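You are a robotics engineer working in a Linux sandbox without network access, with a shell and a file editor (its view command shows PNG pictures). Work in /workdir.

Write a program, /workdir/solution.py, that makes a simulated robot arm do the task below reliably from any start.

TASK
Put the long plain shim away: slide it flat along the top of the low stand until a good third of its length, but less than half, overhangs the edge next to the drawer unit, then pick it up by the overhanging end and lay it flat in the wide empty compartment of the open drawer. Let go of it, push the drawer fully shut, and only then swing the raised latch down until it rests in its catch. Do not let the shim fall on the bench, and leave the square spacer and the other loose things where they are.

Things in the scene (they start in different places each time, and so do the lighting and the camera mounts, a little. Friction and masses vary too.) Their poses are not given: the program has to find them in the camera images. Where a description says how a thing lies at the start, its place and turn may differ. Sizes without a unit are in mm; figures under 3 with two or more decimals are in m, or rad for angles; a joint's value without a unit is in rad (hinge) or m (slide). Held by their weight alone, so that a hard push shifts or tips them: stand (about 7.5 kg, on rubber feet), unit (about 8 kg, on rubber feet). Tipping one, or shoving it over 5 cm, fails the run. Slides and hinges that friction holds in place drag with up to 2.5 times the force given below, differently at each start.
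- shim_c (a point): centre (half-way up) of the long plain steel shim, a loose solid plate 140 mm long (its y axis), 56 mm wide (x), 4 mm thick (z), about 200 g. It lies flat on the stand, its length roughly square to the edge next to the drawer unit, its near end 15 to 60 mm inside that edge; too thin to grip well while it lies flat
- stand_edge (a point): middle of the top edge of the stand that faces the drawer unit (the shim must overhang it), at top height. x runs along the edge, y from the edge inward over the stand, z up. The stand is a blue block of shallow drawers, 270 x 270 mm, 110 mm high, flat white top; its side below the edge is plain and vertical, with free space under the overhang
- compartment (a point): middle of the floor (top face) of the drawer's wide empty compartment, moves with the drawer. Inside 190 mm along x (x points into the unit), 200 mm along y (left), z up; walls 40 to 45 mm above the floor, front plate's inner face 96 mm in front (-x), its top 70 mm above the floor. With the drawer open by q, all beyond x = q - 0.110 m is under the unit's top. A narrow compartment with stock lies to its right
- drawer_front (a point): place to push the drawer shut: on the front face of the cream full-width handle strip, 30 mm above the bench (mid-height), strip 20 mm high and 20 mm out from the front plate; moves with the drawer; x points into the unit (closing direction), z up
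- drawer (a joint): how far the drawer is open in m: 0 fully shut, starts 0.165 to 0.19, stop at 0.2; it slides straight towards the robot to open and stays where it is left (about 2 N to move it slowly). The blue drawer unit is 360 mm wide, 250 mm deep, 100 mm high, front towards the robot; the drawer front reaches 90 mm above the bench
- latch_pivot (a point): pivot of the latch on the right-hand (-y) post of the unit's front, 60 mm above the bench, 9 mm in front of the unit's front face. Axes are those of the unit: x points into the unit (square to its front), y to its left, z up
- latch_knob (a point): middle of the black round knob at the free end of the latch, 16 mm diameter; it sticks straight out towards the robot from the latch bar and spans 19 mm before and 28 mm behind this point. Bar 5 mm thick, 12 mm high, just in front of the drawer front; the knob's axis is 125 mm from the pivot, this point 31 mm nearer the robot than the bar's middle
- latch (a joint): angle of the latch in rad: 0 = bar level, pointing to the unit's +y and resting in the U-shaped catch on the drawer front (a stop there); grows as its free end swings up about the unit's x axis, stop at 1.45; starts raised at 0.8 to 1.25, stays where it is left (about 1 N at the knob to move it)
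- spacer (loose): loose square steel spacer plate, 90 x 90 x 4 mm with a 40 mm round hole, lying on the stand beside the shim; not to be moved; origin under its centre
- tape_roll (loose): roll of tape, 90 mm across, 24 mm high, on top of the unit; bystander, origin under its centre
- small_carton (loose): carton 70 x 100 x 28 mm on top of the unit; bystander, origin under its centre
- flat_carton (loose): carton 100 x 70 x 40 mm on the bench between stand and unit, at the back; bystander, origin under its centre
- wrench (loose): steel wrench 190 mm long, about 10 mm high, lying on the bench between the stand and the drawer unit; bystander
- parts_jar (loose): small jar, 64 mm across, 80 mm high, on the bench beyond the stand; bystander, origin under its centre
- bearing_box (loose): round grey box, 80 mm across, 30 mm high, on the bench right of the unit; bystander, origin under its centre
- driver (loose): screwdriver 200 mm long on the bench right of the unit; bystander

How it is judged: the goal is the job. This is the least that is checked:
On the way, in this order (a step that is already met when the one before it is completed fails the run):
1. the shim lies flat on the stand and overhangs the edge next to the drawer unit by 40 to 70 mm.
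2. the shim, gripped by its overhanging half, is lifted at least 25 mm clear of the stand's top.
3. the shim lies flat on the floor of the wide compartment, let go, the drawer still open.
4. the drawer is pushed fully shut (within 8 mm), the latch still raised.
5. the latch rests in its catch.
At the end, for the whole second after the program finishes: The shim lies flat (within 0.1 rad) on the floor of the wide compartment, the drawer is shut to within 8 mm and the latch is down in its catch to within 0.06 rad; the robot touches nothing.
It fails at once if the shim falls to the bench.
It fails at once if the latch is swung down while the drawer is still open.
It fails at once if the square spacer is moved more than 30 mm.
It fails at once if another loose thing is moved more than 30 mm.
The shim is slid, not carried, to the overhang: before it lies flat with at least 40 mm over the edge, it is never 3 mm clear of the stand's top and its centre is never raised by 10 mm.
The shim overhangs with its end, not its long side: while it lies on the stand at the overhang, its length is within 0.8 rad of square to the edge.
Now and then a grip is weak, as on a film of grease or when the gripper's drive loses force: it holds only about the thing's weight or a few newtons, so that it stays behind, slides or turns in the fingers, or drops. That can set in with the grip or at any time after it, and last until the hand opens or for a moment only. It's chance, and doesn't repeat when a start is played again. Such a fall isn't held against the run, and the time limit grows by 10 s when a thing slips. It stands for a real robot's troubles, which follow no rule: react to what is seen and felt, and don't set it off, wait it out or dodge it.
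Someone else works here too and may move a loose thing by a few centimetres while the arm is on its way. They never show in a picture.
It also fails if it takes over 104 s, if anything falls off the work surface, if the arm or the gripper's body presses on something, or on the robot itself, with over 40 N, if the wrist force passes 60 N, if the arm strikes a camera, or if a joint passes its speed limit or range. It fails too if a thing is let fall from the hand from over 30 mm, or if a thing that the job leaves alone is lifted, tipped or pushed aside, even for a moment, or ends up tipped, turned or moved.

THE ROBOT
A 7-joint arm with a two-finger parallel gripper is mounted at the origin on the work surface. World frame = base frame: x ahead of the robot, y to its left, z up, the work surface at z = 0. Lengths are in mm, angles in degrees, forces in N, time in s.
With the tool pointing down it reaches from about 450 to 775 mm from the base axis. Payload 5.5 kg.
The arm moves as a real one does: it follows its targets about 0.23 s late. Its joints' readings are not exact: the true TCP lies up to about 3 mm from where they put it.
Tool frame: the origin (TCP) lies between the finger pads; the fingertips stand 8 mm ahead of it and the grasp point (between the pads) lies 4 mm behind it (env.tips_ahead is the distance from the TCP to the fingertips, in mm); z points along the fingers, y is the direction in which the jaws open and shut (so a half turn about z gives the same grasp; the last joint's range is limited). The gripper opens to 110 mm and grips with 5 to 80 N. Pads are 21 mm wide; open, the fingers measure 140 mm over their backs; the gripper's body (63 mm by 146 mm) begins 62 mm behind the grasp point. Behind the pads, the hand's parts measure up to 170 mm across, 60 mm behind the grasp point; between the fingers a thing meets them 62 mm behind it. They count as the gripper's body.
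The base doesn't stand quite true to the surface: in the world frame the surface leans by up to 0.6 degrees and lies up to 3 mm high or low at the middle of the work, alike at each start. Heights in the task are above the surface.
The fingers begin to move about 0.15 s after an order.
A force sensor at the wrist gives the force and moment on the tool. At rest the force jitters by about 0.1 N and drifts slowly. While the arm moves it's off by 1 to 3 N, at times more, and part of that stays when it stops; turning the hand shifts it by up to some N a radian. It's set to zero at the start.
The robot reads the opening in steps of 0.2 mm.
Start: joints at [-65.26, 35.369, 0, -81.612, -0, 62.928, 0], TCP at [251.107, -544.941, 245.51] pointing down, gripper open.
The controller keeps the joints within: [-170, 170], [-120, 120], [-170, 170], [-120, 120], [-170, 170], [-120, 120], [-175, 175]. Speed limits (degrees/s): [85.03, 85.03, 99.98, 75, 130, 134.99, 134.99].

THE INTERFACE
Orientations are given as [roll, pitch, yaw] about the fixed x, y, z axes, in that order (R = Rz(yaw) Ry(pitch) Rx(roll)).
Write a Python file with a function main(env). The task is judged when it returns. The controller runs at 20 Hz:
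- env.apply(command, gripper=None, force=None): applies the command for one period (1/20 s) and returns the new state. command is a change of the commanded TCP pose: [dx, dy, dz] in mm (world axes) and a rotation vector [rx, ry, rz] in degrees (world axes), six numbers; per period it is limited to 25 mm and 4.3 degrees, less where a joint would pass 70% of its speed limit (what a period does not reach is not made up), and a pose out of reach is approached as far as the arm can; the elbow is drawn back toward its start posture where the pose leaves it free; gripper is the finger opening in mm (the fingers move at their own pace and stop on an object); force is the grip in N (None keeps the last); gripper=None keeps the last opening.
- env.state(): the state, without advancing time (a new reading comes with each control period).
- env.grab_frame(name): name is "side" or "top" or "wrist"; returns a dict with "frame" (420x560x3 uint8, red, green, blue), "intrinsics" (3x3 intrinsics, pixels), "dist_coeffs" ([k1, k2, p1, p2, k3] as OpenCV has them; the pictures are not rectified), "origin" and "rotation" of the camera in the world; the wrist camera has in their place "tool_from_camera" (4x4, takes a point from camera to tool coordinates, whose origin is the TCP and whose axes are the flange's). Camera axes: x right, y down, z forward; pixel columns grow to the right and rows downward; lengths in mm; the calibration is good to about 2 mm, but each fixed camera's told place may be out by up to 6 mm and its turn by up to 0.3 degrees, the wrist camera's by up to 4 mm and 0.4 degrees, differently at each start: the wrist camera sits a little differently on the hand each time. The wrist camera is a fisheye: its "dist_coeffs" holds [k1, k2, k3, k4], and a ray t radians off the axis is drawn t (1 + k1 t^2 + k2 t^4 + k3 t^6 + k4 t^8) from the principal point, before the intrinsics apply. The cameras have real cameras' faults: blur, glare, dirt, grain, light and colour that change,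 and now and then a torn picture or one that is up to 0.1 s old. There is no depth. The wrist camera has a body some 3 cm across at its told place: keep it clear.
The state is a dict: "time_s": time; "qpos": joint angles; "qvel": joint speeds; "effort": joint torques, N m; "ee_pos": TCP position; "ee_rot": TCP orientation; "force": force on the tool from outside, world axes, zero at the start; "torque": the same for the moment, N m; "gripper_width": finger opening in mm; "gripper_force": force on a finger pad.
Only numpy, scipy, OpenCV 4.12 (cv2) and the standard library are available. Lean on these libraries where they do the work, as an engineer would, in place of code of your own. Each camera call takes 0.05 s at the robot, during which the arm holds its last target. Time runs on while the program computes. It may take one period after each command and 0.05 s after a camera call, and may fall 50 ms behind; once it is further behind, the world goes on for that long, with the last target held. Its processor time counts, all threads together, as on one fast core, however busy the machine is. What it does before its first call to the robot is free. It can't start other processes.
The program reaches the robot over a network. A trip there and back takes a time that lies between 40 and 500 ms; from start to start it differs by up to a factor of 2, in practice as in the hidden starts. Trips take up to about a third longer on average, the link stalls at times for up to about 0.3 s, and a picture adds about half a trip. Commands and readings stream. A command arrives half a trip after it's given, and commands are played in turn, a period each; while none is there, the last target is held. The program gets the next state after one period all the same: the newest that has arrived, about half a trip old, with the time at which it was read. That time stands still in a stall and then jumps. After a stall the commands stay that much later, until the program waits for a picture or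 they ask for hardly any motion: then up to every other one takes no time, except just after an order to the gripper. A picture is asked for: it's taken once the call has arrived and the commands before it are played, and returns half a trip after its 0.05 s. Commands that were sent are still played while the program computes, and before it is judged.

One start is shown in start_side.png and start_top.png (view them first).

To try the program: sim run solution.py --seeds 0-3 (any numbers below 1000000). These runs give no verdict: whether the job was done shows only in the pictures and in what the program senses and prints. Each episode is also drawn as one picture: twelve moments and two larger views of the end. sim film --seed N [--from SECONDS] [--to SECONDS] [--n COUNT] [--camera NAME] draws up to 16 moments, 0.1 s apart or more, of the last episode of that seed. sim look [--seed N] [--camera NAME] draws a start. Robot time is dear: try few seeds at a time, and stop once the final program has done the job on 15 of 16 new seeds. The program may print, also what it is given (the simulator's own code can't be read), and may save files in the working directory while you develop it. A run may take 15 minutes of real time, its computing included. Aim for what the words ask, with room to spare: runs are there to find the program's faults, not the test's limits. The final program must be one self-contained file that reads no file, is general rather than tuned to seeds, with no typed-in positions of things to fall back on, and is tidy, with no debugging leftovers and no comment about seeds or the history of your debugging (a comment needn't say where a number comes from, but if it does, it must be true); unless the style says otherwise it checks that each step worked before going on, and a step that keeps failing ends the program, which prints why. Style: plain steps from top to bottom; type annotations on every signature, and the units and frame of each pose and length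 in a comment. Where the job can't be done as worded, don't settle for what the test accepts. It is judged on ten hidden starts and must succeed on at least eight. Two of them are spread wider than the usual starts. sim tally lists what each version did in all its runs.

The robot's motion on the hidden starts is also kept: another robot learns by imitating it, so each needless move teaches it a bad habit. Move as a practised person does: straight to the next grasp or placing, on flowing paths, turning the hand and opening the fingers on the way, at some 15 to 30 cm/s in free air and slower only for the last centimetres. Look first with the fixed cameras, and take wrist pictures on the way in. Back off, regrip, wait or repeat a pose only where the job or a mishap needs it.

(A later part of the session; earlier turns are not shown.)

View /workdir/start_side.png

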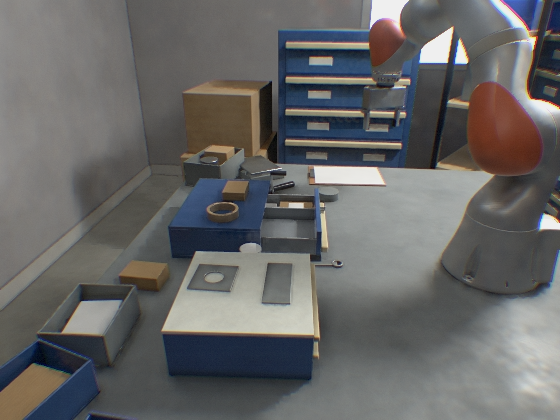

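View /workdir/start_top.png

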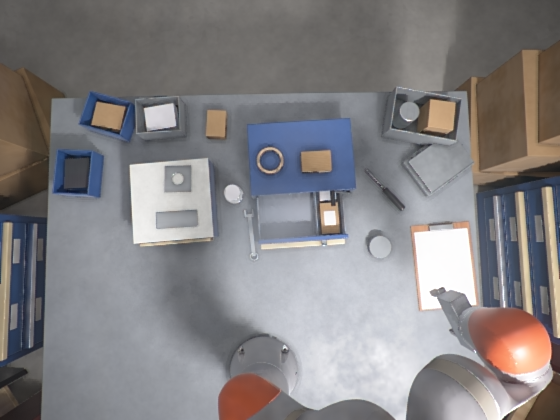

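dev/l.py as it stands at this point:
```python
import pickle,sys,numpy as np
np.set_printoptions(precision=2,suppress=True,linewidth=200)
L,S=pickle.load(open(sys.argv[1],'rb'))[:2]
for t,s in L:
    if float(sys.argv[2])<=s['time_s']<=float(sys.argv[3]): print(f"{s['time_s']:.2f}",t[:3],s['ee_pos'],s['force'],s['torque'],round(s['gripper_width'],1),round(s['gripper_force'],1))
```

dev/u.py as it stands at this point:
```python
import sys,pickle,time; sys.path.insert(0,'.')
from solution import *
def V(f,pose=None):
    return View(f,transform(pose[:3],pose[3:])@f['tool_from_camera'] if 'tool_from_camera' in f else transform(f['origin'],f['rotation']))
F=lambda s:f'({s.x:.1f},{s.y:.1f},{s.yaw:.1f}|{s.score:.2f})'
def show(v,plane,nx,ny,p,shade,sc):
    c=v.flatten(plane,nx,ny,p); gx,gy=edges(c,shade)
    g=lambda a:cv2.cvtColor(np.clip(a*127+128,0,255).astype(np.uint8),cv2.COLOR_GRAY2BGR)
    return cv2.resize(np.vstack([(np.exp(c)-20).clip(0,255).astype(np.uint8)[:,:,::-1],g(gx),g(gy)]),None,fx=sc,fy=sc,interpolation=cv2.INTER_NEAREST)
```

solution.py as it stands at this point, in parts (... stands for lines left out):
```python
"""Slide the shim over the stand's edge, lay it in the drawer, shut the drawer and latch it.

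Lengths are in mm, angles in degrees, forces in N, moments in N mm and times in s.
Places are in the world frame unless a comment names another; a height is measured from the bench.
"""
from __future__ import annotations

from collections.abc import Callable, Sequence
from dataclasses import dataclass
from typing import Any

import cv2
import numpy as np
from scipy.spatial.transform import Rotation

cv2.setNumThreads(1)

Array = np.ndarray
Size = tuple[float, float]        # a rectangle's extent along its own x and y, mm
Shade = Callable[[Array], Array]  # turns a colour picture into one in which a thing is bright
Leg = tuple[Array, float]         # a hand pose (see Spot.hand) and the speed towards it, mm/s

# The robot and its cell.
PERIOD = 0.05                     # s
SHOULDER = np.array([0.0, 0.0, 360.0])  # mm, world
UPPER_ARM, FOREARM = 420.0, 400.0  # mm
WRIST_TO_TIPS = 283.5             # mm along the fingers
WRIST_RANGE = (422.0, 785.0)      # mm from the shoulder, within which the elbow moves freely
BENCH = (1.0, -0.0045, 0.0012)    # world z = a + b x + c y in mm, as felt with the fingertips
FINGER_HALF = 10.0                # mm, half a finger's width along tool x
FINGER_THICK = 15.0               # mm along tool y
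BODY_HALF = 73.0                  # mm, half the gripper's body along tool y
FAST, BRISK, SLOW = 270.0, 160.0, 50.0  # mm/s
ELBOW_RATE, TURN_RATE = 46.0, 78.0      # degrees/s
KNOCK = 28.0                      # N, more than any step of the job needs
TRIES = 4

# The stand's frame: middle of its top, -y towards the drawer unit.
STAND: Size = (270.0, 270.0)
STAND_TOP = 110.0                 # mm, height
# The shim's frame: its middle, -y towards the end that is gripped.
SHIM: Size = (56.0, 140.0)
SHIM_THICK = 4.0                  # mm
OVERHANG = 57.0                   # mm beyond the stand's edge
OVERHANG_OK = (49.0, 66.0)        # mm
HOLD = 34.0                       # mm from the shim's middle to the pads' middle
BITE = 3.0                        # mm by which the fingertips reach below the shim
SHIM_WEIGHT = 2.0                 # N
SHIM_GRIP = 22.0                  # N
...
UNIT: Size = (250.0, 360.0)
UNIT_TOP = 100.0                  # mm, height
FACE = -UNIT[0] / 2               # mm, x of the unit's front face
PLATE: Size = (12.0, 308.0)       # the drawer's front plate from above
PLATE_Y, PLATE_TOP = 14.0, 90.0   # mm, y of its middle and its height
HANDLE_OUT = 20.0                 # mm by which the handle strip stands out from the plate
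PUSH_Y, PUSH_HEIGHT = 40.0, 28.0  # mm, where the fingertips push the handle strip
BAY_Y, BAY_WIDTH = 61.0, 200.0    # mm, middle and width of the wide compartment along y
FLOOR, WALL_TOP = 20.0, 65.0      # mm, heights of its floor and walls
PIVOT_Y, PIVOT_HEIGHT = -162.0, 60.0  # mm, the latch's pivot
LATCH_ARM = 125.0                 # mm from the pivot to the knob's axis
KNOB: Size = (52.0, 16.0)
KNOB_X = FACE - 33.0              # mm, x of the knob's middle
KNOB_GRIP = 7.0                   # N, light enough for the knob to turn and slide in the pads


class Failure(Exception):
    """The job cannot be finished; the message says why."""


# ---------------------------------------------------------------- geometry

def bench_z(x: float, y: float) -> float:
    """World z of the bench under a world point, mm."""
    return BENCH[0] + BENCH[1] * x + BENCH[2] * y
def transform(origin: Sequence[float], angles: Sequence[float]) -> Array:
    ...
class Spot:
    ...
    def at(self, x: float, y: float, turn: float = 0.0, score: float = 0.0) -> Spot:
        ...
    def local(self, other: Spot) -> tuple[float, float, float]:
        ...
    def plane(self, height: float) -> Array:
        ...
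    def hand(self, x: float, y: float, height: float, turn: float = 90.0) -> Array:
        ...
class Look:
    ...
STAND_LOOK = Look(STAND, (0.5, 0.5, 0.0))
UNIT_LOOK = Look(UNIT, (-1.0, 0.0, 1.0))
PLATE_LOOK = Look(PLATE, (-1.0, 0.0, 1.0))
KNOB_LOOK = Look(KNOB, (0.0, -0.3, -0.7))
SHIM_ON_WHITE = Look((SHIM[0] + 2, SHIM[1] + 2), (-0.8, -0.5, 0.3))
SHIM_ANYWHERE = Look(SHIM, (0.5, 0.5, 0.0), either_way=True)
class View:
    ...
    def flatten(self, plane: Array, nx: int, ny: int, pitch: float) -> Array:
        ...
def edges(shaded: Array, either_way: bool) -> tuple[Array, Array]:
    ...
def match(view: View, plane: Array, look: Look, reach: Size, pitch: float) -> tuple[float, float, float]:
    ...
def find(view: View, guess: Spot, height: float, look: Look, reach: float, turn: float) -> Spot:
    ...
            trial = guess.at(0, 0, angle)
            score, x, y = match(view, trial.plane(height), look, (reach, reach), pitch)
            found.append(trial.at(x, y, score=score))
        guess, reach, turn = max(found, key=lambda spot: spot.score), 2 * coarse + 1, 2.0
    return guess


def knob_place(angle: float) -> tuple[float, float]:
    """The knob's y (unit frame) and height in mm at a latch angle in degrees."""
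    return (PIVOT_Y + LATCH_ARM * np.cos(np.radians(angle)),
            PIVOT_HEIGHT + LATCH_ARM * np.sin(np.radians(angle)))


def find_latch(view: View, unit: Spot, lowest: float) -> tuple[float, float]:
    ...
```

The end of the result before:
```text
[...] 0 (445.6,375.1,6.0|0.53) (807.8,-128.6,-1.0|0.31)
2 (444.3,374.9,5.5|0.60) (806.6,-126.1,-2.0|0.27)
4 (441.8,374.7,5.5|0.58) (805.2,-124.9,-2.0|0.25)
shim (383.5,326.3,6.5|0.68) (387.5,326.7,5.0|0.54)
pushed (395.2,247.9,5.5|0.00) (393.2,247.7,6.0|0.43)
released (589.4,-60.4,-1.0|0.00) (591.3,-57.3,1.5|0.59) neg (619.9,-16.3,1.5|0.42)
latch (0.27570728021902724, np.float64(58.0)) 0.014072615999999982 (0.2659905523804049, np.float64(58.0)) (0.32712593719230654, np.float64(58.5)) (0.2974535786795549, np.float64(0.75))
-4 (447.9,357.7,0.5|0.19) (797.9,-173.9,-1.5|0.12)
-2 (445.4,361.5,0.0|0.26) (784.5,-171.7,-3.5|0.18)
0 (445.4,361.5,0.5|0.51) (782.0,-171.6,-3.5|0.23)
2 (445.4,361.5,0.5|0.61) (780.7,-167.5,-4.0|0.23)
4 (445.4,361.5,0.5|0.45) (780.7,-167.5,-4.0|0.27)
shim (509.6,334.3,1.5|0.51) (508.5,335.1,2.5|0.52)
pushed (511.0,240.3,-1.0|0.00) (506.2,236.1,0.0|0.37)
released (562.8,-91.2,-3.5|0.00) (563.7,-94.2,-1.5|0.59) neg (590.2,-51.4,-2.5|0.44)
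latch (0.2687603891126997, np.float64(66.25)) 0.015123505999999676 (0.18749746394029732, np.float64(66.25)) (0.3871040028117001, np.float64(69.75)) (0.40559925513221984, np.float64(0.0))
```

```bash
cd /workdir; python - <<'E'
s=open('solution.py').read()
s=s.replace("BENCH = (1.0, -0.0045, 0.0012) ","BENCH = (1.05, -0.00438, 0.00123)")
s=s.replace('''class Failure(Exception):
    """The job cannot be finished; the message says why."""
''','''class Mishap(Exception):
    """A step went wrong in a way that another try may mend."""


class Failure(Exception):
    """The job cannot be finished; the message says why."""
''')
s=s.replace("from collections.abc import Callable, Sequence","from collections import deque\nfrom collections.abc import Callable, Sequence")
s=s.replace("Shade = Callable[[Array], Array]  # turns a colour picture into one in which a thing is bright\n","")
s=s.replace('''def knob_place(''','''def find_stand(view: View, guess: Spot) -> tuple[Spot, float]:
    """Find the stand near a guess, and from its size how much too high (mm) the camera is told."""
    near = find(view, guess, STAND_TOP, STAND_LOOK, 28, 3)
    fits = [(find(view, near, STAND_TOP + error, STAND_LOOK, 12, 0), error) for error in range(-8, 9, 2)]
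    return max(fits, key=lambda fit: fit[0].score)


def knob_place(''')
s+='''

# ---------------------------------------------------------------- moving

def tool_pose(hand: Array) -> Array:
    """4x4 pose of the fingertips (world, mm) for a hand pose.

    The fingers point down; near the ends of the reach they lean about the jaws' axis.
    """
    x, y, height, yaw = hand
    z = bench_z(x, y) + height
    arm = np.array([x, y, z + WRIST_TO_TIPS]) - SHOULDER
    length = np.linalg.norm(arm)
    gain = (arm[0] * np.cos(np.radians(yaw)) + arm[1] * np.sin(np.radians(yaw))) / length
    excess = length - np.clip(length, *WRIST_RANGE)
    lean = np.clip(-excess / WRIST_TO_TIPS * gain / (gain ** 2 + 0.02), -0.2, 0.2)  # rad
    return transform([x, y, z + FINGER_HALF * abs(np.sin(lean))], [180, np.degrees(lean), yaw])


def schedule(start: Array, legs: Sequence[Leg]) -> Array:
    """Hand poses, one a period, along straight legs with rounded corners and a soft start and end."""
    poses, speeds = [start[None]], []
    for end, speed in legs:
        poses.append(np.linspace(poses[-1][-1], end, 21)[1:])
        speeds += [speed] * 20
    path = np.vstack(poses)
    length = np.linalg.norm(path[:, :3] + [0, 0, WRIST_TO_TIPS] - SHOULDER, axis=1).clip(*WRIST_RANGE)
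    elbow = np.degrees(np.arccos((length ** 2 - UPPER_ARM ** 2 - FOREARM ** 2) / (2 * UPPER_ARM * FOREARM)))
    wrist = path[:, 3] - np.degrees(np.arctan2(path[:, 1], path[:, 0]))
    durations = np.max([np.linalg.norm(np.diff(path[:, :3], axis=0), axis=1) / speeds,
                        np.abs(np.diff(elbow)) / ELBOW_RATE,
                        np.abs(np.diff(wrist)) / TURN_RATE,
                        np.abs(np.diff(path[:, 3])) / TURN_RATE], axis=0)
    times = np.r_[0, np.cumsum(durations + 1e-6)]
    window = np.hanning(9)[1:-1] / np.hanning(9).sum()
    ticks = np.arange(2 - len(window), times[-1] / PERIOD + len(window)) * PERIOD
    return np.column_stack([np.convolve(np.interp(ticks, times, axis), window, "valid") for axis in path.T])


class Arm:
    """The robot, commanded in hand poses: [world x, y, height of the fingertips (mm), yaw (degrees)]."""

    def __init__(self, env: Any) -> None:
        self.env = env
        self.state = env.state()
        self.sent = transform(self.state["ee_pos"], self.state["ee_rot"])  # commanded TCP, world
        self.goal = np.r_[self.tips(), self.state["ee_rot"][2]]
        self.trail = deque([self.goal], maxlen=14)
        self.opening: float | None = None
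        self.grip: float | None = None
        self.camera_error = 0.0  # mm by which the wrist camera is told too high

    def tips(self) -> Array:
        """The fingertips' last read place: world x, y and height, mm."""
        tcp = transform(self.state["ee_pos"], self.state["ee_rot"])
        x, y, z, _ = tcp @ [0, 0, self.env.tips_ahead, 1]
        return np.array([x, y, z - bench_z(x, y) - FINGER_HALF * np.hypot(*tcp[:2, 2])])

    def width(self) -> float:
        """The fingers' last read opening, mm."""
        return self.state["gripper_width"]

    def fingers(self, opening: float, grip: float = 20.0) -> None:
        """Set the opening (mm) and grip (N) that go out with the next commands."""
        self.opening, self.grip = opening, grip

    def send(self, hand: Array) -> None:
        """Command a hand pose for one period."""
        tcp = tool_pose(hand) @ transform([0, 0, -self.env.tips_ahead], [0, 0, 0])
        turn = Rotation.from_matrix(tcp[:3, :3] @ self.sent[:3, :3].T).as_rotvec(degrees=True)
        self.state = self.env.apply(np.r_[tcp[:3, 3] - self.sent[:3, 3], turn], self.opening, self.grip)
        self.sent, self.goal = tcp, hand

    def step(self, hand: Array) -> None:
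        """Command a hand pose for one period; on a knock, go back the way the hand came."""
        self.send(hand)
        self.trail.append(hand)
        if np.linalg.norm(self.state["force"]) > KNOCK:
            for earlier in list(self.trail)[::-1] + [self.trail[0]] * 12:
                self.send(earlier)
            self.trail = deque([self.goal], maxlen=self.trail.maxlen)
            raise Mishap("the hand ran into something")

    def move(self, *legs: Leg, stop: Callable[[], bool] = lambda: False) -> None:
        """Flow through the legs, or until `stop` holds."""
        for hand in schedule(self.goal, legs):
            self.step(hand)
            if stop():
                return

    def wait(self, seconds: float, until: Callable[[], bool] = lambda: False) -> bool:
        """Hold the goal for at most so long; tell whether `until` came true."""
        for _ in range(round(seconds / PERIOD)):
            if until():
                return True
            self.step(self.goal)
        return until()

    def arrive(self, within: float) -> None:
        """Let the hand come within so many mm of its goal."""
        if not self.wait(2.0, lambda: np.linalg.norm(self.tips() - self.goal[:3]) < within):
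            self.sent = transform(self.state["ee_pos"], self.state["ee_rot"])
            self.goal = np.r_[self.tips(), self.goal[3]]
            raise Mishap("the hand did not reach its goal")

    def feel(self, direction: Array, travel: float, force: float, lead: float) -> bool:
        """Go on along a unit vector for up to `travel` mm; tell whether `force` N stopped the hand.

        The goal stays within `lead` mm of the hand, which bounds the force whatever the delay.
        """
        start, gone = self.goal, 0.0
        for _ in range(round(6.0 / PERIOD)):
            reached = (self.tips() - start[:3]) @ direction
            if reached > -10 and -self.state["force"] @ direction > force:
                self.step(start + np.r_[direction * min(gone, reached), 0])
                return True
            if reached > travel - 1:
                break
            gone = np.clip(reached + lead, gone, min(gone + SLOW * PERIOD, travel))
            self.step(start + np.r_[direction * gone, 0])
        return False

    def look(self, camera: str) -> View:
        """Take a picture; for the wrist camera, once the hand has all but arrived."""
        if camera != "wrist":
            shot = self.env.grab_frame(camera)
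            return View(shot, transform(shot["origin"], shot["rotation"]))
        self.arrive(6.0)
        shot = self.env.grab_frame(camera)
        self.state = self.env.state()
        pose = transform(self.state["ee_pos"], self.state["ee_rot"]) @ shot["tool_from_camera"]
        pose[2, 3] -= self.camera_error
        return View(shot, pose)


# ---------------------------------------------------------------- the job

@dataclass
class Scene:
    """Where things are (see the frames above)."""
    stand: Spot
    shim: Spot
    unit: Spot
    plate_x: float  # mm, unit frame: middle of the open drawer's front plate

    def overhang(self) -> float:
        """How far the middle of the shim's near end lies beyond the stand's edge, mm."""
        return -STAND[1] / 2 - self.stand.local(self.shim.at(0, -SHIM[1] / 2))[1]


def survey(arm: Arm) -> Scene:
    """Find the stand, the shim and the open drawer with the fixed cameras."""
    top, side = arm.look("top"), arm.look("side")
    under = Spot(top.pose[0, 3], top.pose[1, 3], 0.0)
    stand = find(top, under.at(80, 330), STAND_TOP, STAND_LOOK, 260, 27)
    unit = find(top, under.at(230, -100), UNIT_TOP, UNIT_LOOK, 260, 27)
    plate = unit.at(FACE - 172, PLATE_Y)
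    plate_score, plate_shift, _ = match(top, plate.plane(PLATE_TOP), PLATE_LOOK, (32, 4), 1.0)
    stand_from_side, error = find_stand(side, stand)
    shim = find(side, stand_from_side, STAND_TOP + error + 3, SHIM_ON_WHITE, 104, 27)
    print("survey", stand, unit, plate_score, plate_shift, stand_from_side, error, shim)  #DBG
    if min(stand.score, unit.score, plate_score, shim.score) < 0.2:
        raise Mishap("the fixed cameras do not show the stand, the shim and the open drawer")
    return Scene(stand, stand.at(*stand_from_side.local(shim)), unit, FACE - 172 + plate_shift)


def over_shim(shim: Spot) -> Array:
    """The hand pose behind the shim's far end that has the camera above its middle."""
    return shim.hand(0, SHIM[1] / 2 + 25, STAND_TOP + 55)


def approach(arm: Arm, scene: Scene) -> None:
    """Swing round the base to the shim, staying high past the latch."""
    start, end = arm.goal, over_shim(scene.shim)
    share = np.linspace(0, 1, 13)[1:]
    radius = np.interp(share, [0, 1], [np.hypot(*start[:2]), np.hypot(*end[:2])])
    bearing = np.interp(share, [0, 1], [np.arctan2(start[1], start[0]), np.arctan2(end[1], end[0])])
    path = np.column_stack([radius * np.cos(bearing), radius * np.sin(bearing),
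                            start[2] + (end[2] - start[2]) * share ** 3, start[3] + (end[3] - start[3]) * share])
    arm.fingers(24.0)
    arm.move(*[(hand, FAST) for hand in path[:-1]], (path[-1], BRISK))


def look_closely(arm: Arm, scene: Scene) -> None:
    """From above the shim, correct the scene with the wrist camera."""
    view = arm.look("wrist")
    stand, error = find_stand(view, scene.stand)
    if stand.score < 0.25:
        raise Mishap("the wrist camera does not show the stand")
    shim = stand.at(*scene.stand.local(scene.shim))
    seen = find(view, shim, STAND_TOP + error + 3, SHIM_ON_WHITE, 50, 21)
    print("close", stand, error, shim, seen)  #DBG
    arm.camera_error += error
    unit = scene.unit  # the top camera's error is much the same at the unit as at the stand
    scene.unit = Spot(unit.x + stand.x - scene.stand.x, unit.y + stand.y - scene.stand.y, unit.yaw)
    scene.stand, scene.shim = stand, seen if seen.score > 0.25 else shim


def slide(arm: Arm, scene: Scene) -> None:
    """Push the shim by its far end with both fingertips, steering it square to the edge."""
    x, y, turn = scene.stand.local(scene.shim)
    way = y - (SHIM[1] / 2 - OVERHANG - STAND[1] / 2)
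    course = [scene.stand.at(x + way * np.radians(turn) * (s - s * s / 2), y - way * s, turn * (1 - s))
              for s in np.linspace(0, 1, 6)]
    behind, height = SHIM[1] / 2 + FINGER_HALF, STAND_TOP + 1.5
    arm.fingers(24.0)
    arm.move((scene.shim.hand(0, behind + 16, height + 8), BRISK),
             (scene.shim.hand(0, behind + 13, height), 30.0),
             (scene.shim.hand(0, behind, height), 35.0),
             *[(shim.hand(0, behind, height), 100.0) for shim in course[1:]])
    scene.shim = find(arm.look("wrist"), course[-1], STAND_TOP + 3, SHIM_ANYWHERE, 10, 6)
    print("pushed", course[-1], scene.shim, scene.overhang())  #DBG
    if scene.shim.score < 0.25 or not OVERHANG_OK[0] < scene.overhang() < OVERHANG_OK[1]:
        raise Mishap("the shim is not at the overhang")


def pick(arm: Arm, scene: Scene) -> None:
    """Grip the overhanging end across its width, lift it, and feel that the shim hangs level."""
    shim, low = scene.shim, STAND_TOP - BITE
    _, y, _ = shim.local(Spot(*arm.goal[:2], 0.0))
    arm.fingers(SHIM[0] + 24)
    arm.move((shim.hand(0, y + 4, max(arm.goal[2], STAND_TOP + 20)), 100.0),
             (shim.hand(0, -HOLD, STAND_TOP + 18), BRISK),
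             (shim.hand(0, -HOLD, low), 60.0))
    arm.fingers(0.0, SHIM_GRIP)
    jaws = shim.plane(0)[:3, 0]
    moments: deque[float] = deque(maxlen=3)

    def note_moment(done: bool) -> bool:
        if not done:
            moments.append(-1000 * arm.state["torque"] @ jaws)
        return done

    arm.wait(1.5, lambda: note_moment(arm.width() < SHIM[0] + 6))
    empty = np.mean(moments)
    arm.move((shim.hand(0, -HOLD, low + 36), 100.0))
    moments.clear()
    arm.wait(1.5, lambda: note_moment(len(moments) == 3 and arm.tips()[2] > low + 18))
    print("lift", arm.state["time_s"], empty, np.mean(moments) - empty, arm.width(), arm.state["gripper_force"], arm.state["force"])  #DBG
    held = abs(arm.width() - SHIM[0]) < 5
    if not held or np.mean(moments) - empty < 0.5 * SHIM_WEIGHT * HOLD:
        if held:
            arm.move((shim.hand(0, -HOLD, low), 60.0))
            arm.arrive(2.0)
        raise Mishap("the shim slipped as it was lifted")


def lay(arm: Arm, scene: Scene, hold: float) -> None:
    """Carry the shim, held `hold` mm from its middle, down into the wide compartment and let go.

    The path slopes so that a shim that has swung down in the fingers trails and is laid out flat.
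    """
    unit, opening = scene.unit, SHIM[0] + 10
    x = (scene.plate_x + PLATE[0] / 2 + opening / 2 + FINGER_THICK + FACE - BODY_HALF) / 2
    y = BAY_Y - hold
    edge = min(unit.local(scene.stand.at(side * STAND[0] / 2, -STAND[1] / 2))[1] for side in (-1, 1))
    entry = np.clip(edge - SHIM[1] / 2 - hold - 5, y + 15, y + 110)

    def dropped() -> bool:
        return arm.width() < SHIM[0] - 10

    arm.move((unit.hand(x, entry, arm.goal[2]), 220.0),
             (unit.hand(x, y + 12, WALL_TOP + 6), BRISK),
             (unit.hand(x, y, FLOOR + 11), 120.0),
             (unit.hand(x, y, FLOOR + 0.8), 35.0), stop=dropped)
    if dropped():
        raise Mishap("the shim dropped from the fingers")
    arm.wait(0.1)
    arm.fingers(opening)
    arm.wait(0.2)
    arm.move((unit.hand(x, y, PLATE_TOP + 32), BRISK))


def check_laid(arm: Arm, scene: Scene) -> View:
    """From above the compartment, see that the shim lies on its floor."""
    view = arm.look("wrist")
    x, _, _ = scene.unit.local(Spot(*arm.goal[:2], 0.0))
    shim = find(view, scene.unit.at(x, BAY_Y), FLOOR + 3, SHIM_ANYWHERE, 32, 15)
    print("laid", scene.unit.at(x, BAY_Y), shim)  #DBG
    if shim.score < 0.3:
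        raise Mishap("the shim does not lie flat in the compartment")
    return view


def shut_drawer(arm: Arm, scene: Scene) -> None:
    """Push the handle strip with closed fingers until the drawer meets its stop."""
    unit = scene.unit
    touch = scene.plate_x - PLATE[0] / 2 - HANDLE_OUT - FINGER_HALF  # fingertips' x, drawer open
    shut = FACE - HANDLE_OUT - FINGER_HALF                           # and shut
    arm.fingers(0.0, 40.0)
    arm.move((unit.hand(touch - 10, PUSH_Y, PLATE_TOP + 18, 130), BRISK),
             (unit.hand(touch - 16, PUSH_Y, PUSH_HEIGHT, 178), BRISK),
             (unit.hand(touch + 5, PUSH_Y, PUSH_HEIGHT, 180), 70.0),
             (unit.hand(shut - 15, PUSH_Y, PUSH_HEIGHT, 180), BRISK),
             (unit.hand(shut - 3, PUSH_Y, PUSH_HEIGHT, 180), SLOW))
    stopped = arm.feel(unit.plane(0)[:3, 0], 14.0, 11.0, 3.2)
    x, _, _ = unit.local(Spot(*arm.goal[:2], 0.0))
    print("shut", stopped, x - shut, arm.state["time_s"])  #DBG
    if not stopped or x < shut - 8:
        raise Mishap("the drawer did not meet its stop where it is shut")
    scene.unit = unit.at(x - shut, 0)


def swing_latch(arm: Arm, scene: Scene, angle: float) -> None:
    """Take the knob (latch at `angle` degrees) from above and lead it round until it rests."""
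    def at_knob(angle: float, rise: float, aside: float = 0.0) -> Array:
        y, height = knob_place(angle)
        return scene.unit.hand(KNOB_X - 11, y + aside, height + rise, 180)

    _, knob_height = knob_place(angle)
    arm.fingers(52.0)
    arm.move((scene.unit.hand(FACE - 44, PUSH_Y, PUSH_HEIGHT + 12, 180), 100.0),
             (scene.unit.hand(KNOB_X - 11, PUSH_Y, knob_height - 55, 180), FAST),
             (at_knob(angle, 26, 58), FAST),
             (at_knob(angle, 26), BRISK),
             (at_knob(angle, -9), 90.0))
    arm.fingers(0.0, KNOB_GRIP)
    arm.wait(1.5, lambda: arm.width() < KNOB[1] + 8)
    # The knob rolls up the pads as it turns, so the hand sinks a little more than the knob.
    arm.move(*[(at_knob(angle * (1 - s), -9 - 7 * s), 140.0) for s in np.linspace(0, 1, 13)[1:]])
    rests = arm.feel(np.array([0.0, 0.0, -1.0]), 14.0, 7.0, 10.0)
    held = KNOB[1] - 2 < arm.width() < KNOB[1] + 12
    print("latch", angle, rests, arm.width(), arm.state["force"], arm.tips()[2], arm.state["time_s"])  #DBG
    arm.fingers(44.0)
    arm.wait(0.25)
    arm.move((at_knob(0, 60), BRISK))
    if not (rests and held):
        raise Mishap("the latch was not felt to rest in its catch")


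def main(env: Any) -> None:
    arm = Arm(env)
    scene = survey(arm)
    approach(arm, scene)
    look_closely(arm, scene)
    slide(arm, scene)
    pick(arm, scene)
    lay(arm, scene, HOLD)
    view = check_laid(arm, scene)
    score, angle = find_latch(view, scene.unit, 40.0)
    print("knob", score, angle)  #DBG
    shut_drawer(arm, scene)
    swing_latch(arm, scene, angle)
'''
open('dev/work.py','w').write(s)
E
cat > dev/rec.py <<'E'

# ---- recorder
import pickle as _p, os as _os, traceback as _tb, time as _t
_main = main
class _Rec:
    def __init__(s, env): s.e=env; s.tips_ahead=env.tips_ahead; s.L=[]; s.S=[]; s.p=env.state()['ee_pos'].copy()
    def state(s): return s.e.state()
    def apply(s,c,gripper=None,force=None):
        gripper,force=_hook(s,gripper,force)
        st=s.e.apply(c,gripper=gripper,force=force); s.p=s.p+c[:3]; s.L.append((s.p.copy(),st)); return st
    def grab_frame(s,n):
        f=s.e.grab_frame(n); st=s.e.state(); s.S.append(('',n,f,np.r_[st['ee_pos'],st['ee_rot']],s.p.copy(),st['time_s'])); return f
def _hook(s,g,f): return g,f
Spot.__repr__=lambda s:f'({s.x:.1f},{s.y:.1f},{s.yaw:.1f}|{s.score:.2f})'
np.set_printoptions(precision=1,suppress=True)
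_print=print
def print(*a): _print(*[round(float(x),2) if isinstance(x,(float,np.floating)) else x for x in a])
def main(env):
    r=_Rec(env)
    try: _main(r)
    finally:
        i=0
        while True:
            try: fd=_os.open(f'/workdir/data/r{i}.pkl',_os.O_CREAT|_os.O_EXCL|_os.O_WRONLY); break
            except FileExistsError: i+=1
        with _os.fdopen(fd,'wb') as f: _p.dump((r.L,r.S),f)
        _print('saved r',i)
E
cat > dev/go.sh <<'E'
#!/bin/bash
cd /workdir; grep -v '#DBG' dev/work.py > solution.py; cat dev/work.py dev/rec.py $2 > dev/run.py; sim run dev/run.py --seeds $1 | grep -v drawn
E
chmod +x dev/go.sh; dev/go.sh 0-1
```

```text
seed 0: stopped at 23.33 s: the program stopped with an error, or used up its computing time (23.33 s, 0.54 s of it while the program computed)
  peaks (forces smoothed over 0.04 s; joint_speed as a share of its limit): {'wrist_N': 43.34, 'joint_speed': 0.41}
  printed:
    Traceback (most recent call last):
      File "/workdir/dev/run.py", line 582, in main
        try: _main(r)
             ~~~~~^^^
      File "/workdir/dev/run.py", line 562, in main
        swing_latch(arm, scene, angle)
        ~~~~~~~~~~~^^^^^^^^^^^^^^^^^^^
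      File "/workdir/dev/run.py", line 531, in swing_latch
        arm.move((scene.unit.hand(FACE - 44, PUSH_Y, PUSH_HEIGHT + 12, 180), 100.0),
        ~~~~~~~~^^^^^^^^^^^^^^^^^^^^^^^^^^^^^^^^^^^^^^^^^^^^^^^^^^^^^^^^^^^^^^^^^^^^
      File "/workdir/dev/run.py", line 306, in move
        self.step(hand)
        ~~~~~~~~~^^^^^^
      File "/workdir/dev/run.py", line 301, in step
        raise Mishap("the hand ran into something")
    program.Mishap: the hand ran into something
    survey (558.8,243.4,-7.0|0.70) (768.3,-197.0,2.5|0.66) 0.6 -7.0 (553.1,246.0,-6.5|0.42) -6 (617.9,191.6,-13.5|0.65)
    close (553.7,246.8,-7.0|0.63) 2 (618.0,191.9,-14.0|0.00) (620.1,195.4,-16.0|0.36)
    pushed (604.3,117.7,-7.0|0.00) (600.4,119.1,-6.5|0.46) 56.0
    lift 12.03 -0.49 73.02 55.55 21.92 [ 0.6 -0.8 -2.1]
    laid (536.7,-142.5,2.5|0.00) (537.7,-145.5,0.5|0.54)
    knob 0.19 52.75
    shut True 1.27 21.73
    saved r 0
seed 1: stopped at 23.87 s: the program stopped with an error, or used up its computing time (23.87 s, 0.66 s of it while the program computed)
  peaks (forces smoothed over 0.04 s; joint_speed as a share of its limit): {'wrist_N': 40.9, 'joint_speed': 0.43}
  printed:
    Traceback (most recent call last):
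      File "/workdir/dev/run.py", line 582, in main
        try: _main(r)
             ~~~~~^^^
      File "/workdir/dev/run.py", line 562, in main
        swing_latch(arm, scene, angle)
        ~~~~~~~~~~~^^^^^^^^^^^^^^^^^^^
      File "/workdir/dev/run.py", line 531, in swing_latch
        arm.move((scene.unit.hand(FACE - 44, PUSH_Y, PUSH_HEIGHT + 12, 180), 100.0),
        ~~~~~~~~^^^^^^^^^^^^^^^^^^^^^^^^^^^^^^^^^^^^^^^^^^^^^^^^^^^^^^^^^^^^^^^^^^^^
      File "/workdir/dev/run.py", line 306, in move
        self.step(hand)
        ~~~~~~~~~^^^^^^
      File "/workdir/dev/run.py", line 301, in step
        raise Mishap("the hand ran into something")
    program.Mishap: the hand ran into something
    survey (439.4,379.1,6.5|0.32) (800.8,-119.8,-1.5|0.66) 0.58 2.0 (441.2,374.3,6.5|0.68) 2 (384.0,328.5,6.5|0.68)
    close (442.7,374.2,5.5|0.61) 2 (384.7,329.4,5.5|0.00) (385.9,327.5,7.0|0.49)
    pushed (394.7,247.0,5.5|0.00) (395.6,248.1,6.0|0.39) 56.01
    lift 12.62 -3.6 63.07 55.55 22.0 [-0.2 -0.1 -1.4]
    laid (586.3,-57.9,-1.5|0.00) (589.3,-58.0,-1.5|0.60)
    knob 0.26 59.5
    shut True 0.94 22.33
    saved r 1
2 run
```

```bash
cd /workdir; python dev/l.py data/r0.pkl 16.3 23.4 | awk 'NR%2==0 || $1>21'
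```

```text
16.67 [ 536.65 -176.34  128.31] [ 538.19 -176.39  128.41] [ 0.38 -0.05  0.06] [-0.01 -0.02 -0.  ] 66.1 0.0
16.77 [ 528.72 -175.87  127.46] [ 538.21 -176.39  128.44] [ 0.31 -0.14 -0.08] [ 0.01 -0.01 -0.01] 66.1 0.0
16.89 [ 514.42 -175.02  125.95] [ 538.19 -176.43  128.46] [ 0.64 -0.19 -0.11] [-0.   -0.02  0.  ] 66.1 0.0
16.98 [ 498.54 -174.08  124.26] [ 537.82 -176.37  128.44] [ 0.73 -0.21 -0.02] [-0.   -0.04 -0.01] 61.2 0.0
17.08 [ 482.67 -173.14  122.57] [ 534.63 -176.19  128.06] [ 1.8  -0.59  1.04] [-0.   -0.08 -0.01] 23.7 0.0
17.18 [ 466.79 -172.2   120.88] [ 527.13 -175.81  127.24] [0.84 0.35 0.21] [-0.   -0.08 -0.01] 2.9 0.0
17.28 [ 450.92 -171.26  119.2 ] [ 515.71 -175.28  125.99] [0.43 0.1  0.14] [ 0.   -0.04 -0.  ] 0.4 0.0
17.36 [ 435.06 -170.32  117.5 ] [ 506.13 -174.79  124.98] [ 0.13 -0.63 -0.27] [ 0.01 -0.03 -0.  ] 0.4 0.0
17.48 [ 420.84 -169.49  114.56] [ 488.72 -173.89  123.1 ] [ 0.82  0.65 -1.13] [-0.    0.01  0.  ] 0.4 0.0
17.59 [ 412.66 -169.05  107.09] [ 473.49 -173.01  121.5 ] [ 0.07  0.72 -0.56] [ 0.02 -0.01 -0.  ] 0.4 0.0
17.64 [ 410.3  -169.     95.23] [ 466.23 -172.6   120.73] [ 1.19  1.29 -0.7 ] [-0.   -0.01  0.  ] 0.4 0.0
17.77 [ 409.33 -169.05   82.32] [ 447.37 -171.5   118.58] [-0.78  0.17 -0.39] [ 0.01  0.01 -0.01] 0.4 0.0
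17.88 [ 408.36 -169.09   69.41] [ 431.17 -170.62  115.07] [-0.58  0.94  0.64] [ 0.01  0.07 -0.01] 0.4 0.0
17.98 [ 407.39 -169.13   56.51] [ 421.82 -170.15  109.64] [-2.11  1.12  1.53] [ 0.    0.08 -0.  ] 0.4 0.0
18.07 [ 407.01 -169.15   44.54] [ 415.87 -169.9   101.48] [-1.51  1.12  0.66] [ 0.02  0.07 -0.  ] 0.4 0.0
18.18 [ 409.43 -169.04   37.11] [ 411.72 -169.85   88.77] [-1.94 -1.23 -0.45] [ 0.01  0.05 -0.  ] 0.4 0.0
18.28 [ 415.19 -168.79   35.1 ] [ 409.64 -169.87   76.71] [-0.41 -0.31  0.19] [ 0.    0.04 -0.01] 0.4 0.0
18.37 [ 422.8  -168.46   34.99] [ 408.43 -169.93   66.39] [-0.83 -0.41  1.52] [-0.    0.05 -0.  ] 0.4 0.0
18.47 [ 433.61 -167.99   34.94] [ 407.78 -169.82   54.65] [-1.54 -0.11 -1.44] [0.   0.06 0.  ] 0.4 0.0
18.59 [ 448.21 -167.35   34.88] [ 409.64 -169.43   43.86] [-2.37  0.18 -0.27] [-0.01  0.06 -0.01] 0.4 0.0
18.69 [ 464.15 -166.65   34.81] [ 412.6  -169.08   39.22] [-1.91 -0.08 -0.71] [-0.    0.08 -0.01] 0.4 0.0
18.78 [ 480.13 -165.95   34.74] [ 416.59 -168.85   37.02] [-2.06 -0.32  0.39] [-0.01  0.09 -0.01] 0.4 0.0
18.86 [ 496.11 -165.26   34.67] [ 421.52 -168.6    36.05] [-15.61  -0.69   6.84] [-0.23  2.13  0.07] 0.4 4.8
18.93 [ 512.1  -164.56   34.6 ] [ 428.13 -168.4    35.47] [-5.95 -0.22  3.11] [-0.04  0.86  0.02] 0.4 2.1
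19.08 [ 528.08 -163.86   34.54] [ 446.84 -167.71   34.94] [-6.55  0.26  2.72] [ 0.13  0.82 -0.04] 0.4 2.0
19.18 [ 544.07 -163.16   34.47] [ 461.5  -167.2    34.76] [-6.49  0.23  4.17] [ 0.14  0.8  -0.05] 0.4 2.0
19.28 [ 560.05 -162.47   34.4 ] [ 476.86 -166.52   34.58] [-6.39  1.46  2.64] [ 0.33  0.81 -0.04] 0.4 2.0
19.39 [ 575.79 -161.78   34.33] [ 493.98 -165.73   34.51] [-5.65  1.77  2.07] [ 0.4   0.8  -0.03] 0.4 1.9
19.43 [ 588.69 -161.21   34.27] [ 500.57 -165.47   34.47] [-5.89  2.19  2.73] [ 0.43  0.81 -0.04] 0.4 1.9
19.58 [ 596.52 -160.87   34.24] [ 524.48 -164.4    34.34] [-4.83  2.08  2.18] [ 0.46  0.79 -0.03] 0.4 1.9
19.68 [ 601.   -160.68   34.22] [ 539.19 -163.77   34.31] [-5.62  2.48  1.42] [ 0.44  0.81 -0.03] 0.4 1.9
19.77 [ 603.2  -160.58   34.21] [ 555.07 -163.02   34.22] [-4.96  2.29  2.33] [ 0.5   0.76 -0.03] 0.4 1.9
19.87 [ 603.6  -160.56   34.21] [ 568.88 -162.36   34.18] [-4.97  0.71  0.88] [ 0.41  0.65 -0.03] 0.4 1.6
19.98 [ 603.6  -160.56   34.21] [ 582.37 -161.75   34.19] [-3.52  0.04  2.23] [ 0.18  0.54 -0.03] 0.4 1.4
20.09 [ 603.6  -160.56   34.21] [ 592.35 -161.22   34.1 ] [-3.05 -0.69  1.43] [-0.01  0.53 -0.04] 0.4 1.4
20.18 [ 603.6  -160.56   34.21] [ 597.4  -161.01   34.12] [-3.55 -1.22  1.47] [-0.14  0.52 -0.04] 0.4 1.3
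20.28 [ 603.6  -160.56   34.21] [ 600.55 -160.85   34.12] [-3.77 -1.81  1.16] [-0.23  0.54 -0.05] 0.4 1.4
20.38 [ 604.62 -160.52   34.2 ] [ 602.11 -160.69   34.13] [-3.92 -1.86  0.92] [-0.28  0.57 -0.05] 0.4 1.4
20.46 [ 605.48 -160.48   34.2 ] [ 602.61 -160.71   34.09] [-4.1  -1.92  0.67] [-0.29  0.57 -0.06] 0.4 1.4
20.55 [ 606.17 -160.45   34.2 ] [ 603.02 -160.71   34.12] [-4.08 -2.09  0.46] [-0.31  0.57 -0.06] 0.4 1.4
20.68 [ 606.28 -160.45   34.2 ] [ 603.19 -160.72   34.11] [-4.06 -2.17  0.45] [-0.32  0.59 -0.07] 0.4 1.5
20.77 [ 606.53 -160.44   34.2 ] [ 603.44 -160.67   34.1 ] [-4.66 -1.96  0.44] [-0.3   0.64 -0.07] 0.4 1.5
20.89 [ 606.98 -160.42   34.19] [ 604.36 -160.61   34.11] [-4.19 -2.22  0.29] [-0.29  0.6  -0.06] 0.4 1.5
20.98 [ 607.83 -160.38   34.19] [ 604.97 -160.64   34.1 ] [-4.2  -2.22  0.28] [-0.31  0.59 -0.06] 0.4 1.4
21.02 [ 608.15 -160.37   34.19] [ 605.21 -160.59   34.11] [-4.29 -1.89  0.26] [-0.3   0.6  -0.07] 0.4 1.4
21.09 [ 608.39 -160.35   34.19] [ 605.54 -160.58   34.12] [-4.04 -2.03  0.19] [-0.31  0.6  -0.06] 0.4 1.4
21.12 [ 608.72 -160.34   34.19] [ 605.64 -160.58   34.09] [-4.22 -1.93  0.29] [-0.31  0.6  -0.07] 0.4 1.4
21.16 [ 608.82 -160.34   34.19] [ 605.78 -160.56   34.11] [-4.18 -2.03  0.2 ] [-0.3   0.6  -0.06] 0.4 1.4
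21.21 [ 608.96 -160.33   34.19] [ 605.89 -160.56   34.09] [-4.32 -2.07  0.27] [-0.31  0.6  -0.06] 0.4 1.5
21.26 [ 609.08 -160.32   34.19] [ 606.08 -160.54   34.09] [-4.25 -2.    0.3 ] [-0.3   0.62 -0.06] 0.4 1.5
21.34 [ 609.27 -160.32   34.18] [ 606.52 -160.55   34.11] [-4.33 -1.93  0.2 ] [-0.3   0.61 -0.06] 0.4 1.5
21.38 [ 609.71 -160.3    34.18] [ 606.77 -160.52   34.08] [-4.45 -1.78  0.07] [-0.3   0.61 -0.06] 0.4 1.5
21.44 [ 609.95 -160.29   34.18] [ 607.15 -160.48   34.1 ] [-4.41 -1.81  0.32] [-0.3   0.61 -0.06] 0.4 1.5
21.48 [ 610.34 -160.27   34.18] [ 607.38 -160.51   34.08] [-4.39 -1.86  0.08] [-0.29  0.61 -0.06] 0.4 1.5
21.52 [ 610.57 -160.26   34.18] [ 607.63 -160.5    34.09] [-4.38 -1.63 -0.05] [-0.29  0.59 -0.06] 0.4 1.4
21.59 [ 610.81 -160.25   34.18] [ 607.81 -160.49   34.04] [-7.89 -1.86  2.04] [-0.31  1.29 -0.1 ] 0.4 3.3
21.62 [ 610.99 -160.24   34.18] [ 607.89 -160.48   34.06] [-9.29 -1.77  3.1 ] [-0.32  1.56 -0.11] 0.4 4.0
21.68 [ 611.07 -160.24   34.18] [ 607.88 -160.5    34.01] [-11.31  -1.72   4.31] [-0.31  1.93 -0.12] 0.4 5.0
21.73 [ 607.86 -160.38   34.19] [ 607.95 -160.49   34.  ] [-13.95  -1.53   6.16] [-0.3   2.44 -0.13] 0.4 6.3
21.77 [ 607.72 -160.38   34.31] [ 608.   -160.45   33.97] [-15.67  -1.3    7.66] [-0.29  2.78 -0.15] 0.4 7.2
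21.81 [ 607.11 -160.41   34.84] [ 608.05 -160.45   33.96] [-18.17  -1.34   9.28] [-0.27  3.24 -0.16] 0.4 8.4
21.86 [ 605.69 -160.47   36.06] [ 608.15 -160.46   33.94] [-21.29  -1.41  11.85] [-0.25  3.83 -0.16] 0.4 10.1
21.91 [ 603.36 -160.57   38.23] [ 608.21 -160.48   33.96] [-24.51  -1.2   14.32] [-0.23  4.43 -0.16] 0.4 11.6
21.98 [ 603.36 -160.57   38.23] [ 608.3  -160.49   33.9 ] [-29.09  -1.01  17.54] [-0.19  5.28 -0.15] 0.4 13.9
22.02 [ 605.69 -160.47   36.06] [ 608.34 -160.46   33.9 ] [-31.12  -0.87  19.09] [-0.18  5.68 -0.16] 0.4 15.0
22.08 [ 607.11 -160.41   34.84] [ 608.34 -160.49   33.93] [-27.74  -1.11  17.46] [-0.2   5.07 -0.15] 0.4 13.4
22.13 [ 607.72 -160.38   34.31] [ 608.2  -160.48   33.96] [-20.93  -1.26  11.83] [-0.23  3.75 -0.15] 0.4 9.8
22.15 [ 607.86 -160.38   34.19] [ 608.15 -160.44   33.97] [-18.56  -1.26   9.4 ] [-0.25  3.29 -0.14] 0.4 8.6
22.15 [ 611.07 -160.24   34.18] [ 608.15 -160.44   33.97] [-18.56  -1.26   9.4 ] [-0.25  3.29 -0.14] 0.4 8.6
22.15 [ 610.99 -160.24   34.18] [ 608.15 -160.44   33.97] [-18.56  -1.26   9.4 ] [-0.25  3.29 -0.14] 0.4 8.6
22.15 [ 610.81 -160.25   34.18] [ 608.15 -160.44   33.97] [-18.56  -1.26   9.4 ] [-0.25  3.29 -0.14] 0.4 8.6
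22.38 [ 610.57 -160.26   34.18] [ 605.92 -160.45   36.26] [-1.8  -0.26  0.67] [-0.01  0.07 -0.01] 48.6 0.0
22.42 [ 610.34 -160.27   34.18] [ 605.76 -160.49   36.36] [-1.91 -0.35  0.4 ] [-0.01  0.08 -0.01] 50.4 0.0
22.45 [ 609.95 -160.29   34.18] [ 605.76 -160.52   36.3 ] [-1.57 -0.23  0.22] [ 0.    0.06 -0.01] 51.1 0.0
22.53 [ 609.71 -160.3    34.18] [ 606.2  -160.45   35.75] [-1.37 -0.27  0.06] [-0.    0.05 -0.01] 52.0 0.0
22.57 [ 609.27 -160.32   34.18] [ 606.46 -160.4    35.45] [-1.54 -0.28  0.19] [-0.    0.05 -0.01] 52.0 0.0
22.62 [ 609.08 -160.32   34.19] [ 606.87 -160.4    35.11] [-2.   -0.68 -0.02] [-0.01  0.08 -0.01] 52.0 0.0
22.67 [ 609.08 -160.32   34.19] [ 607.45 -160.42   34.87] [-1.81 -0.6   1.01] [-0.08  0.34 -0.1 ] 52.0 1.2
22.73 [ 609.08 -160.32   34.19] [ 607.86 -160.37   34.6 ] [-19.83   0.97  17.75] [-0.35  3.44 -0.64] 52.0 9.2
22.77 [ 609.08 -160.32   34.19] [ 608.01 -160.42   34.49] [-25.38   1.41  23.02] [-0.42  4.51 -0.83] 52.0 12.1
22.82 [ 609.08 -160.32   34.19] [ 608.16 -160.4    34.46] [-29.7    2.41  27.41] [-0.46  5.33 -0.97] 52.0 14.3
22.84 [ 609.08 -160.32   34.19] [ 608.18 -160.4    34.42] [-30.56   2.32  28.3 ] [-0.47  5.51 -1.  ] 52.0 14.8
22.88 [ 609.08 -160.32   34.19] [ 608.2  -160.39   34.38] [-32.17   2.58  30.11] [-0.48  5.78 -1.05] 52.0 15.5
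22.98 [ 609.08 -160.32   34.19] [ 608.21 -160.45   34.34] [-31.22   2.55  30.1 ] [-0.47  5.57 -1.01] 52.0 15.0
23.03 [ 609.08 -160.32   34.19] [ 608.19 -160.48   34.33] [-27.33   1.63  22.47] [-0.41  4.86 -0.88] 52.0 13.0
23.08 [ 609.08 -160.32   34.19] [ 608.12 -160.46   34.24] [-25.96   1.66  22.97] [-0.4   4.59 -0.84] 52.0 12.3
23.13 [ 609.08 -160.32   34.19] [ 608.05 -160.43   34.24] [-24.33   1.55  22.17] [-0.38  4.31 -0.79] 52.0 11.6
23.17 [ 609.08 -160.32   34.19] [ 608.04 -160.42   34.26] [-23.64   1.55  21.48] [-0.37  4.17 -0.77] 52.0 11.2
23.20 [ 609.08 -160.32   34.19] [ 608.02 -160.42   34.24] [-23.09   1.49  21.07] [-0.37  4.04 -0.74] 52.0 10.8
```

```bash
cd /workdir; python - <<'E'
s=open('dev/work.py').read()
def rep(a,b):
    global s
    assert s.count(a)==1,(a,s.count(a)); s=s.replace(a,b)
rep("KNOCK = 28.0 ","KNOCK = 34.0 ")
rep("        self.trail = deque([self.goal], maxlen=14)\n","")
a=s.index('    def step('); b=s.index('    def move(')
s=s[:a]+'''    def step(self, hand: Array) -> None:
        """Command a hand pose for one period; on a knock, give way to the force."""
        self.send(hand)
        force = np.linalg.norm(self.state["force"])
        if force > KNOCK:
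            self.give_way(self.state["force"] / force)
            for _ in range(16):
                self.send(self.goal)
            raise Mishap("the hand ran into something")

    def give_way(self, direction: Array) -> None:
        """At once take the goal to 4 mm along a unit vector from where the hand was last read."""
        clear = np.r_[self.tips() + 4 * direction, self.goal[3]]
        steps = int(np.linalg.norm(clear - self.goal) / (FAST * PERIOD)) + 1
        for hand in np.linspace(self.goal, clear, steps + 1)[1:]:
            self.send(hand)

'''+s[b:]
rep("                self.step(start + np.r_[direction * min(gone, reached), 0])\n                return True","                return True")
rep('''    stopped = arm.feel(unit.plane(0)[:3, 0], 14.0, 11.0, 3.2)
    x, _, _ = unit.local(Spot(*arm.goal[:2], 0.0))
''','''    inward = unit.plane(0)[:3, 0]
    stopped = arm.feel(inward, 14.0, 9.5, 2.5)
    x, _, _ = unit.local(Spot(*arm.tips()[:2], 0.0))
    arm.give_way(-inward)
''')
rep("(unit.hand(shut - 3, PUSH_Y","(unit.hand(shut - 2, PUSH_Y")
rep('''    scene.shim = find(arm.look("wrist"), course[-1], STAND_TOP + 3, SHIM_ANYWHERE, 10, 6)
''','''    scene.shim = find(arm.look("wrist"), course[-1], STAND_TOP + 3, SHIM_ANYWHERE, 10, 6)
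''')
rep('''        raise Mishap("the shim is not at the overhang")
''','''        raise Mishap("the shim is not at the overhang")
    scene.shim = course[-1].at(course[-1].local(scene.shim)[0], 0)  # its end is against the fingers
''')
rep('''    print("knob", score, angle)  #DBG''','''    print("knob", score, angle, scene.latch)  #DBG''')
rep('''    plate_x: float  # mm, unit frame: middle of the open drawer's front plate
''','''    plate_x: float  # mm, unit frame: middle of the open drawer's front plate
    latch: float    # degrees
''')
rep("unit, FACE - 172 + plate_shift)","unit, FACE - 172 + plate_shift,\n                 find_latch(top, unit, 40.0)[1])")
open('dev/work.py','w').write(s)
E
dev/go.sh 2,4,5,6
```

```text
seed 2: ran (29.02 s, 0.62 s of it while the program computed)
  peaks (forces smoothed over 0.04 s; joint_speed as a share of its limit): {'wrist_N': 30.96, 'joint_speed': 0.44}
  printed:
    survey (592.0,246.5,-5.5|0.64) (813.4,-131.7,-5.0|0.55) 0.5 5.0 (591.1,262.4,-5.5|0.49) 4 (650.8,229.9,-10.0|0.62)
    close (584.3,250.0,-6.5|0.69) 0 (643.4,216.5,-11.0|0.00) (645.4,221.2,-12.0|0.38)
    pushed (629.3,122.1,-6.5|0.00) (629.5,124.1,-6.5|0.49) 55.0
    lift 12.39 -4.78 55.97 55.55 21.94 [-0.1 -0.  -1. ]
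    laid (593.8,-48.4,-5.0|0.00) (595.2,-44.5,-6.5|0.57)
    knob 0.3 58.75 61.75
    shut True 2.42 21.68
    latch 58.75 True 15.68 [-3.1  1.1 10.9] 42.2 26.34
    saved r 5
seed 4: ran (30.36 s, 0.62 s of it while the program computed)
  peaks (forces smoothed over 0.04 s; joint_speed as a share of its limit): {'wrist_N': 30.35, 'joint_speed': 0.42}
  printed:
    survey (545.3,355.8,-6.0|0.73) (763.6,-209.3,-4.0|0.60) 0.54 11.0 (547.4,355.8,-5.5|0.68) -4 (487.1,335.5,-6.0|0.54)
    close (545.7,359.7,-6.5|0.58) -2 (485.1,340.5,-7.0|0.00) (487.9,337.3,-5.0|0.47)
    pushed (478.6,244.6,-6.5|0.00) (478.4,242.6,-6.5|0.42) 59.0
    lift 12.78 -13.49 75.98 55.55 21.99 [ 0.1  0.3 -2.2]
    laid (553.8,-129.5,-4.0|0.00) (550.7,-130.3,-4.0|0.54)
    knob 0.17 53.5 50.5
    shut True 5.58 23.78
    latch 53.5 True 16.13 [ -4.8 -14.2  14.3] 49.62 27.73
    saved r 4
seed 5: stopped at 29.22 s: the program stopped with an error, or used up its computing time (29.22 s, 0.61 s of it while the program computed)
  peaks (forces smoothed over 0.04 s; joint_speed as a share of its limit): {'wrist_N': 33.42, 'joint_speed': 0.43}
  printed:
    Traceback (most recent call last):
      File "/workdir/dev/run.py", line 592, in main
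        try: _main(r)
             ~~~~~^^^
      File "/workdir/dev/run.py", line 572, in main
        swing_latch(arm, scene, angle)
        ~~~~~~~~~~~^^^^^^^^^^^^^^^^^^^
      File "/workdir/dev/run.py", line 555, in swing_latch
        arm.move((at_knob(0, 60), BRISK))
        ~~~~~~~~^^^^^^^^^^^^^^^^^^^^^^^^^
      File "/workdir/dev/run.py", line 312, in move
        self.step(hand)
        ~~~~~~~~~^^^^^^
      File "/workdir/dev/run.py", line 300, in step
        raise Mishap("the hand ran into something")
    program.Mishap: the hand ran into something
    survey (502.1,400.2,-3.0|0.37) (732.8,-199.6,-5.5|0.66) 0.57 2.0 (494.5,412.3,-2.0|0.39) 8 (560.9,391.4,-6.5|0.45)
    close (497.0,401.7,-3.5|0.68) -2 (562.8,379.1,-8.0|0.00) (560.1,381.5,-7.0|0.39)
    pushed (550.5,276.2,-3.5|0.00) (552.3,273.1,-3.5|0.46) 60.0
    lift 12.55 -1.07 51.09 55.55 21.95 [ 0.2 -0.3 -1.7]
    laid (515.0,-116.3,-5.5|0.00) (512.3,-123.1,-6.0|0.64)
    knob 0.21 61.0 58.0
    shut True 7.11 23.4
    latch 61.0 True 15.68 [-3.7  4.6 11.6] 41.05 28.01
    saved r 3
seed 6: ran (28.97 s, 0.62 s of it while the program computed)
  peaks (forces smoothed over 0.04 s; joint_speed as a share of its limit): {'wrist_N': 36.41, 'joint_speed': 0.41}
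  printed:
    survey (455.0,352.6,-1.5|0.64) (750.5,-206.5,-2.0|0.54) 0.54 -9.0 (457.8,361.7,-2.0|0.63) 4 (514.1,345.7,2.5|0.63)
    close (456.4,359.3,-2.0|0.66) 2 (512.8,343.2,2.5|0.00) (515.9,339.4,2.5|0.63)
    pushed (516.4,235.1,-2.0|0.00) (513.3,233.2,-1.5|0.45) 59.01
    lift 12.7 7.74 51.13 55.78 21.88 [-0.7 -0.2 -2. ]
    laid (529.2,-131.0,-2.0|0.00) (529.2,-130.0,-3.5|0.51)
    knob 0.23 49.75 46.0
    shut True -0.32 22.37
    latch 49.75 True 16.35 [ -4.8 -13.9  13.8] 49.82 26.31
    saved r 2
4 run
```

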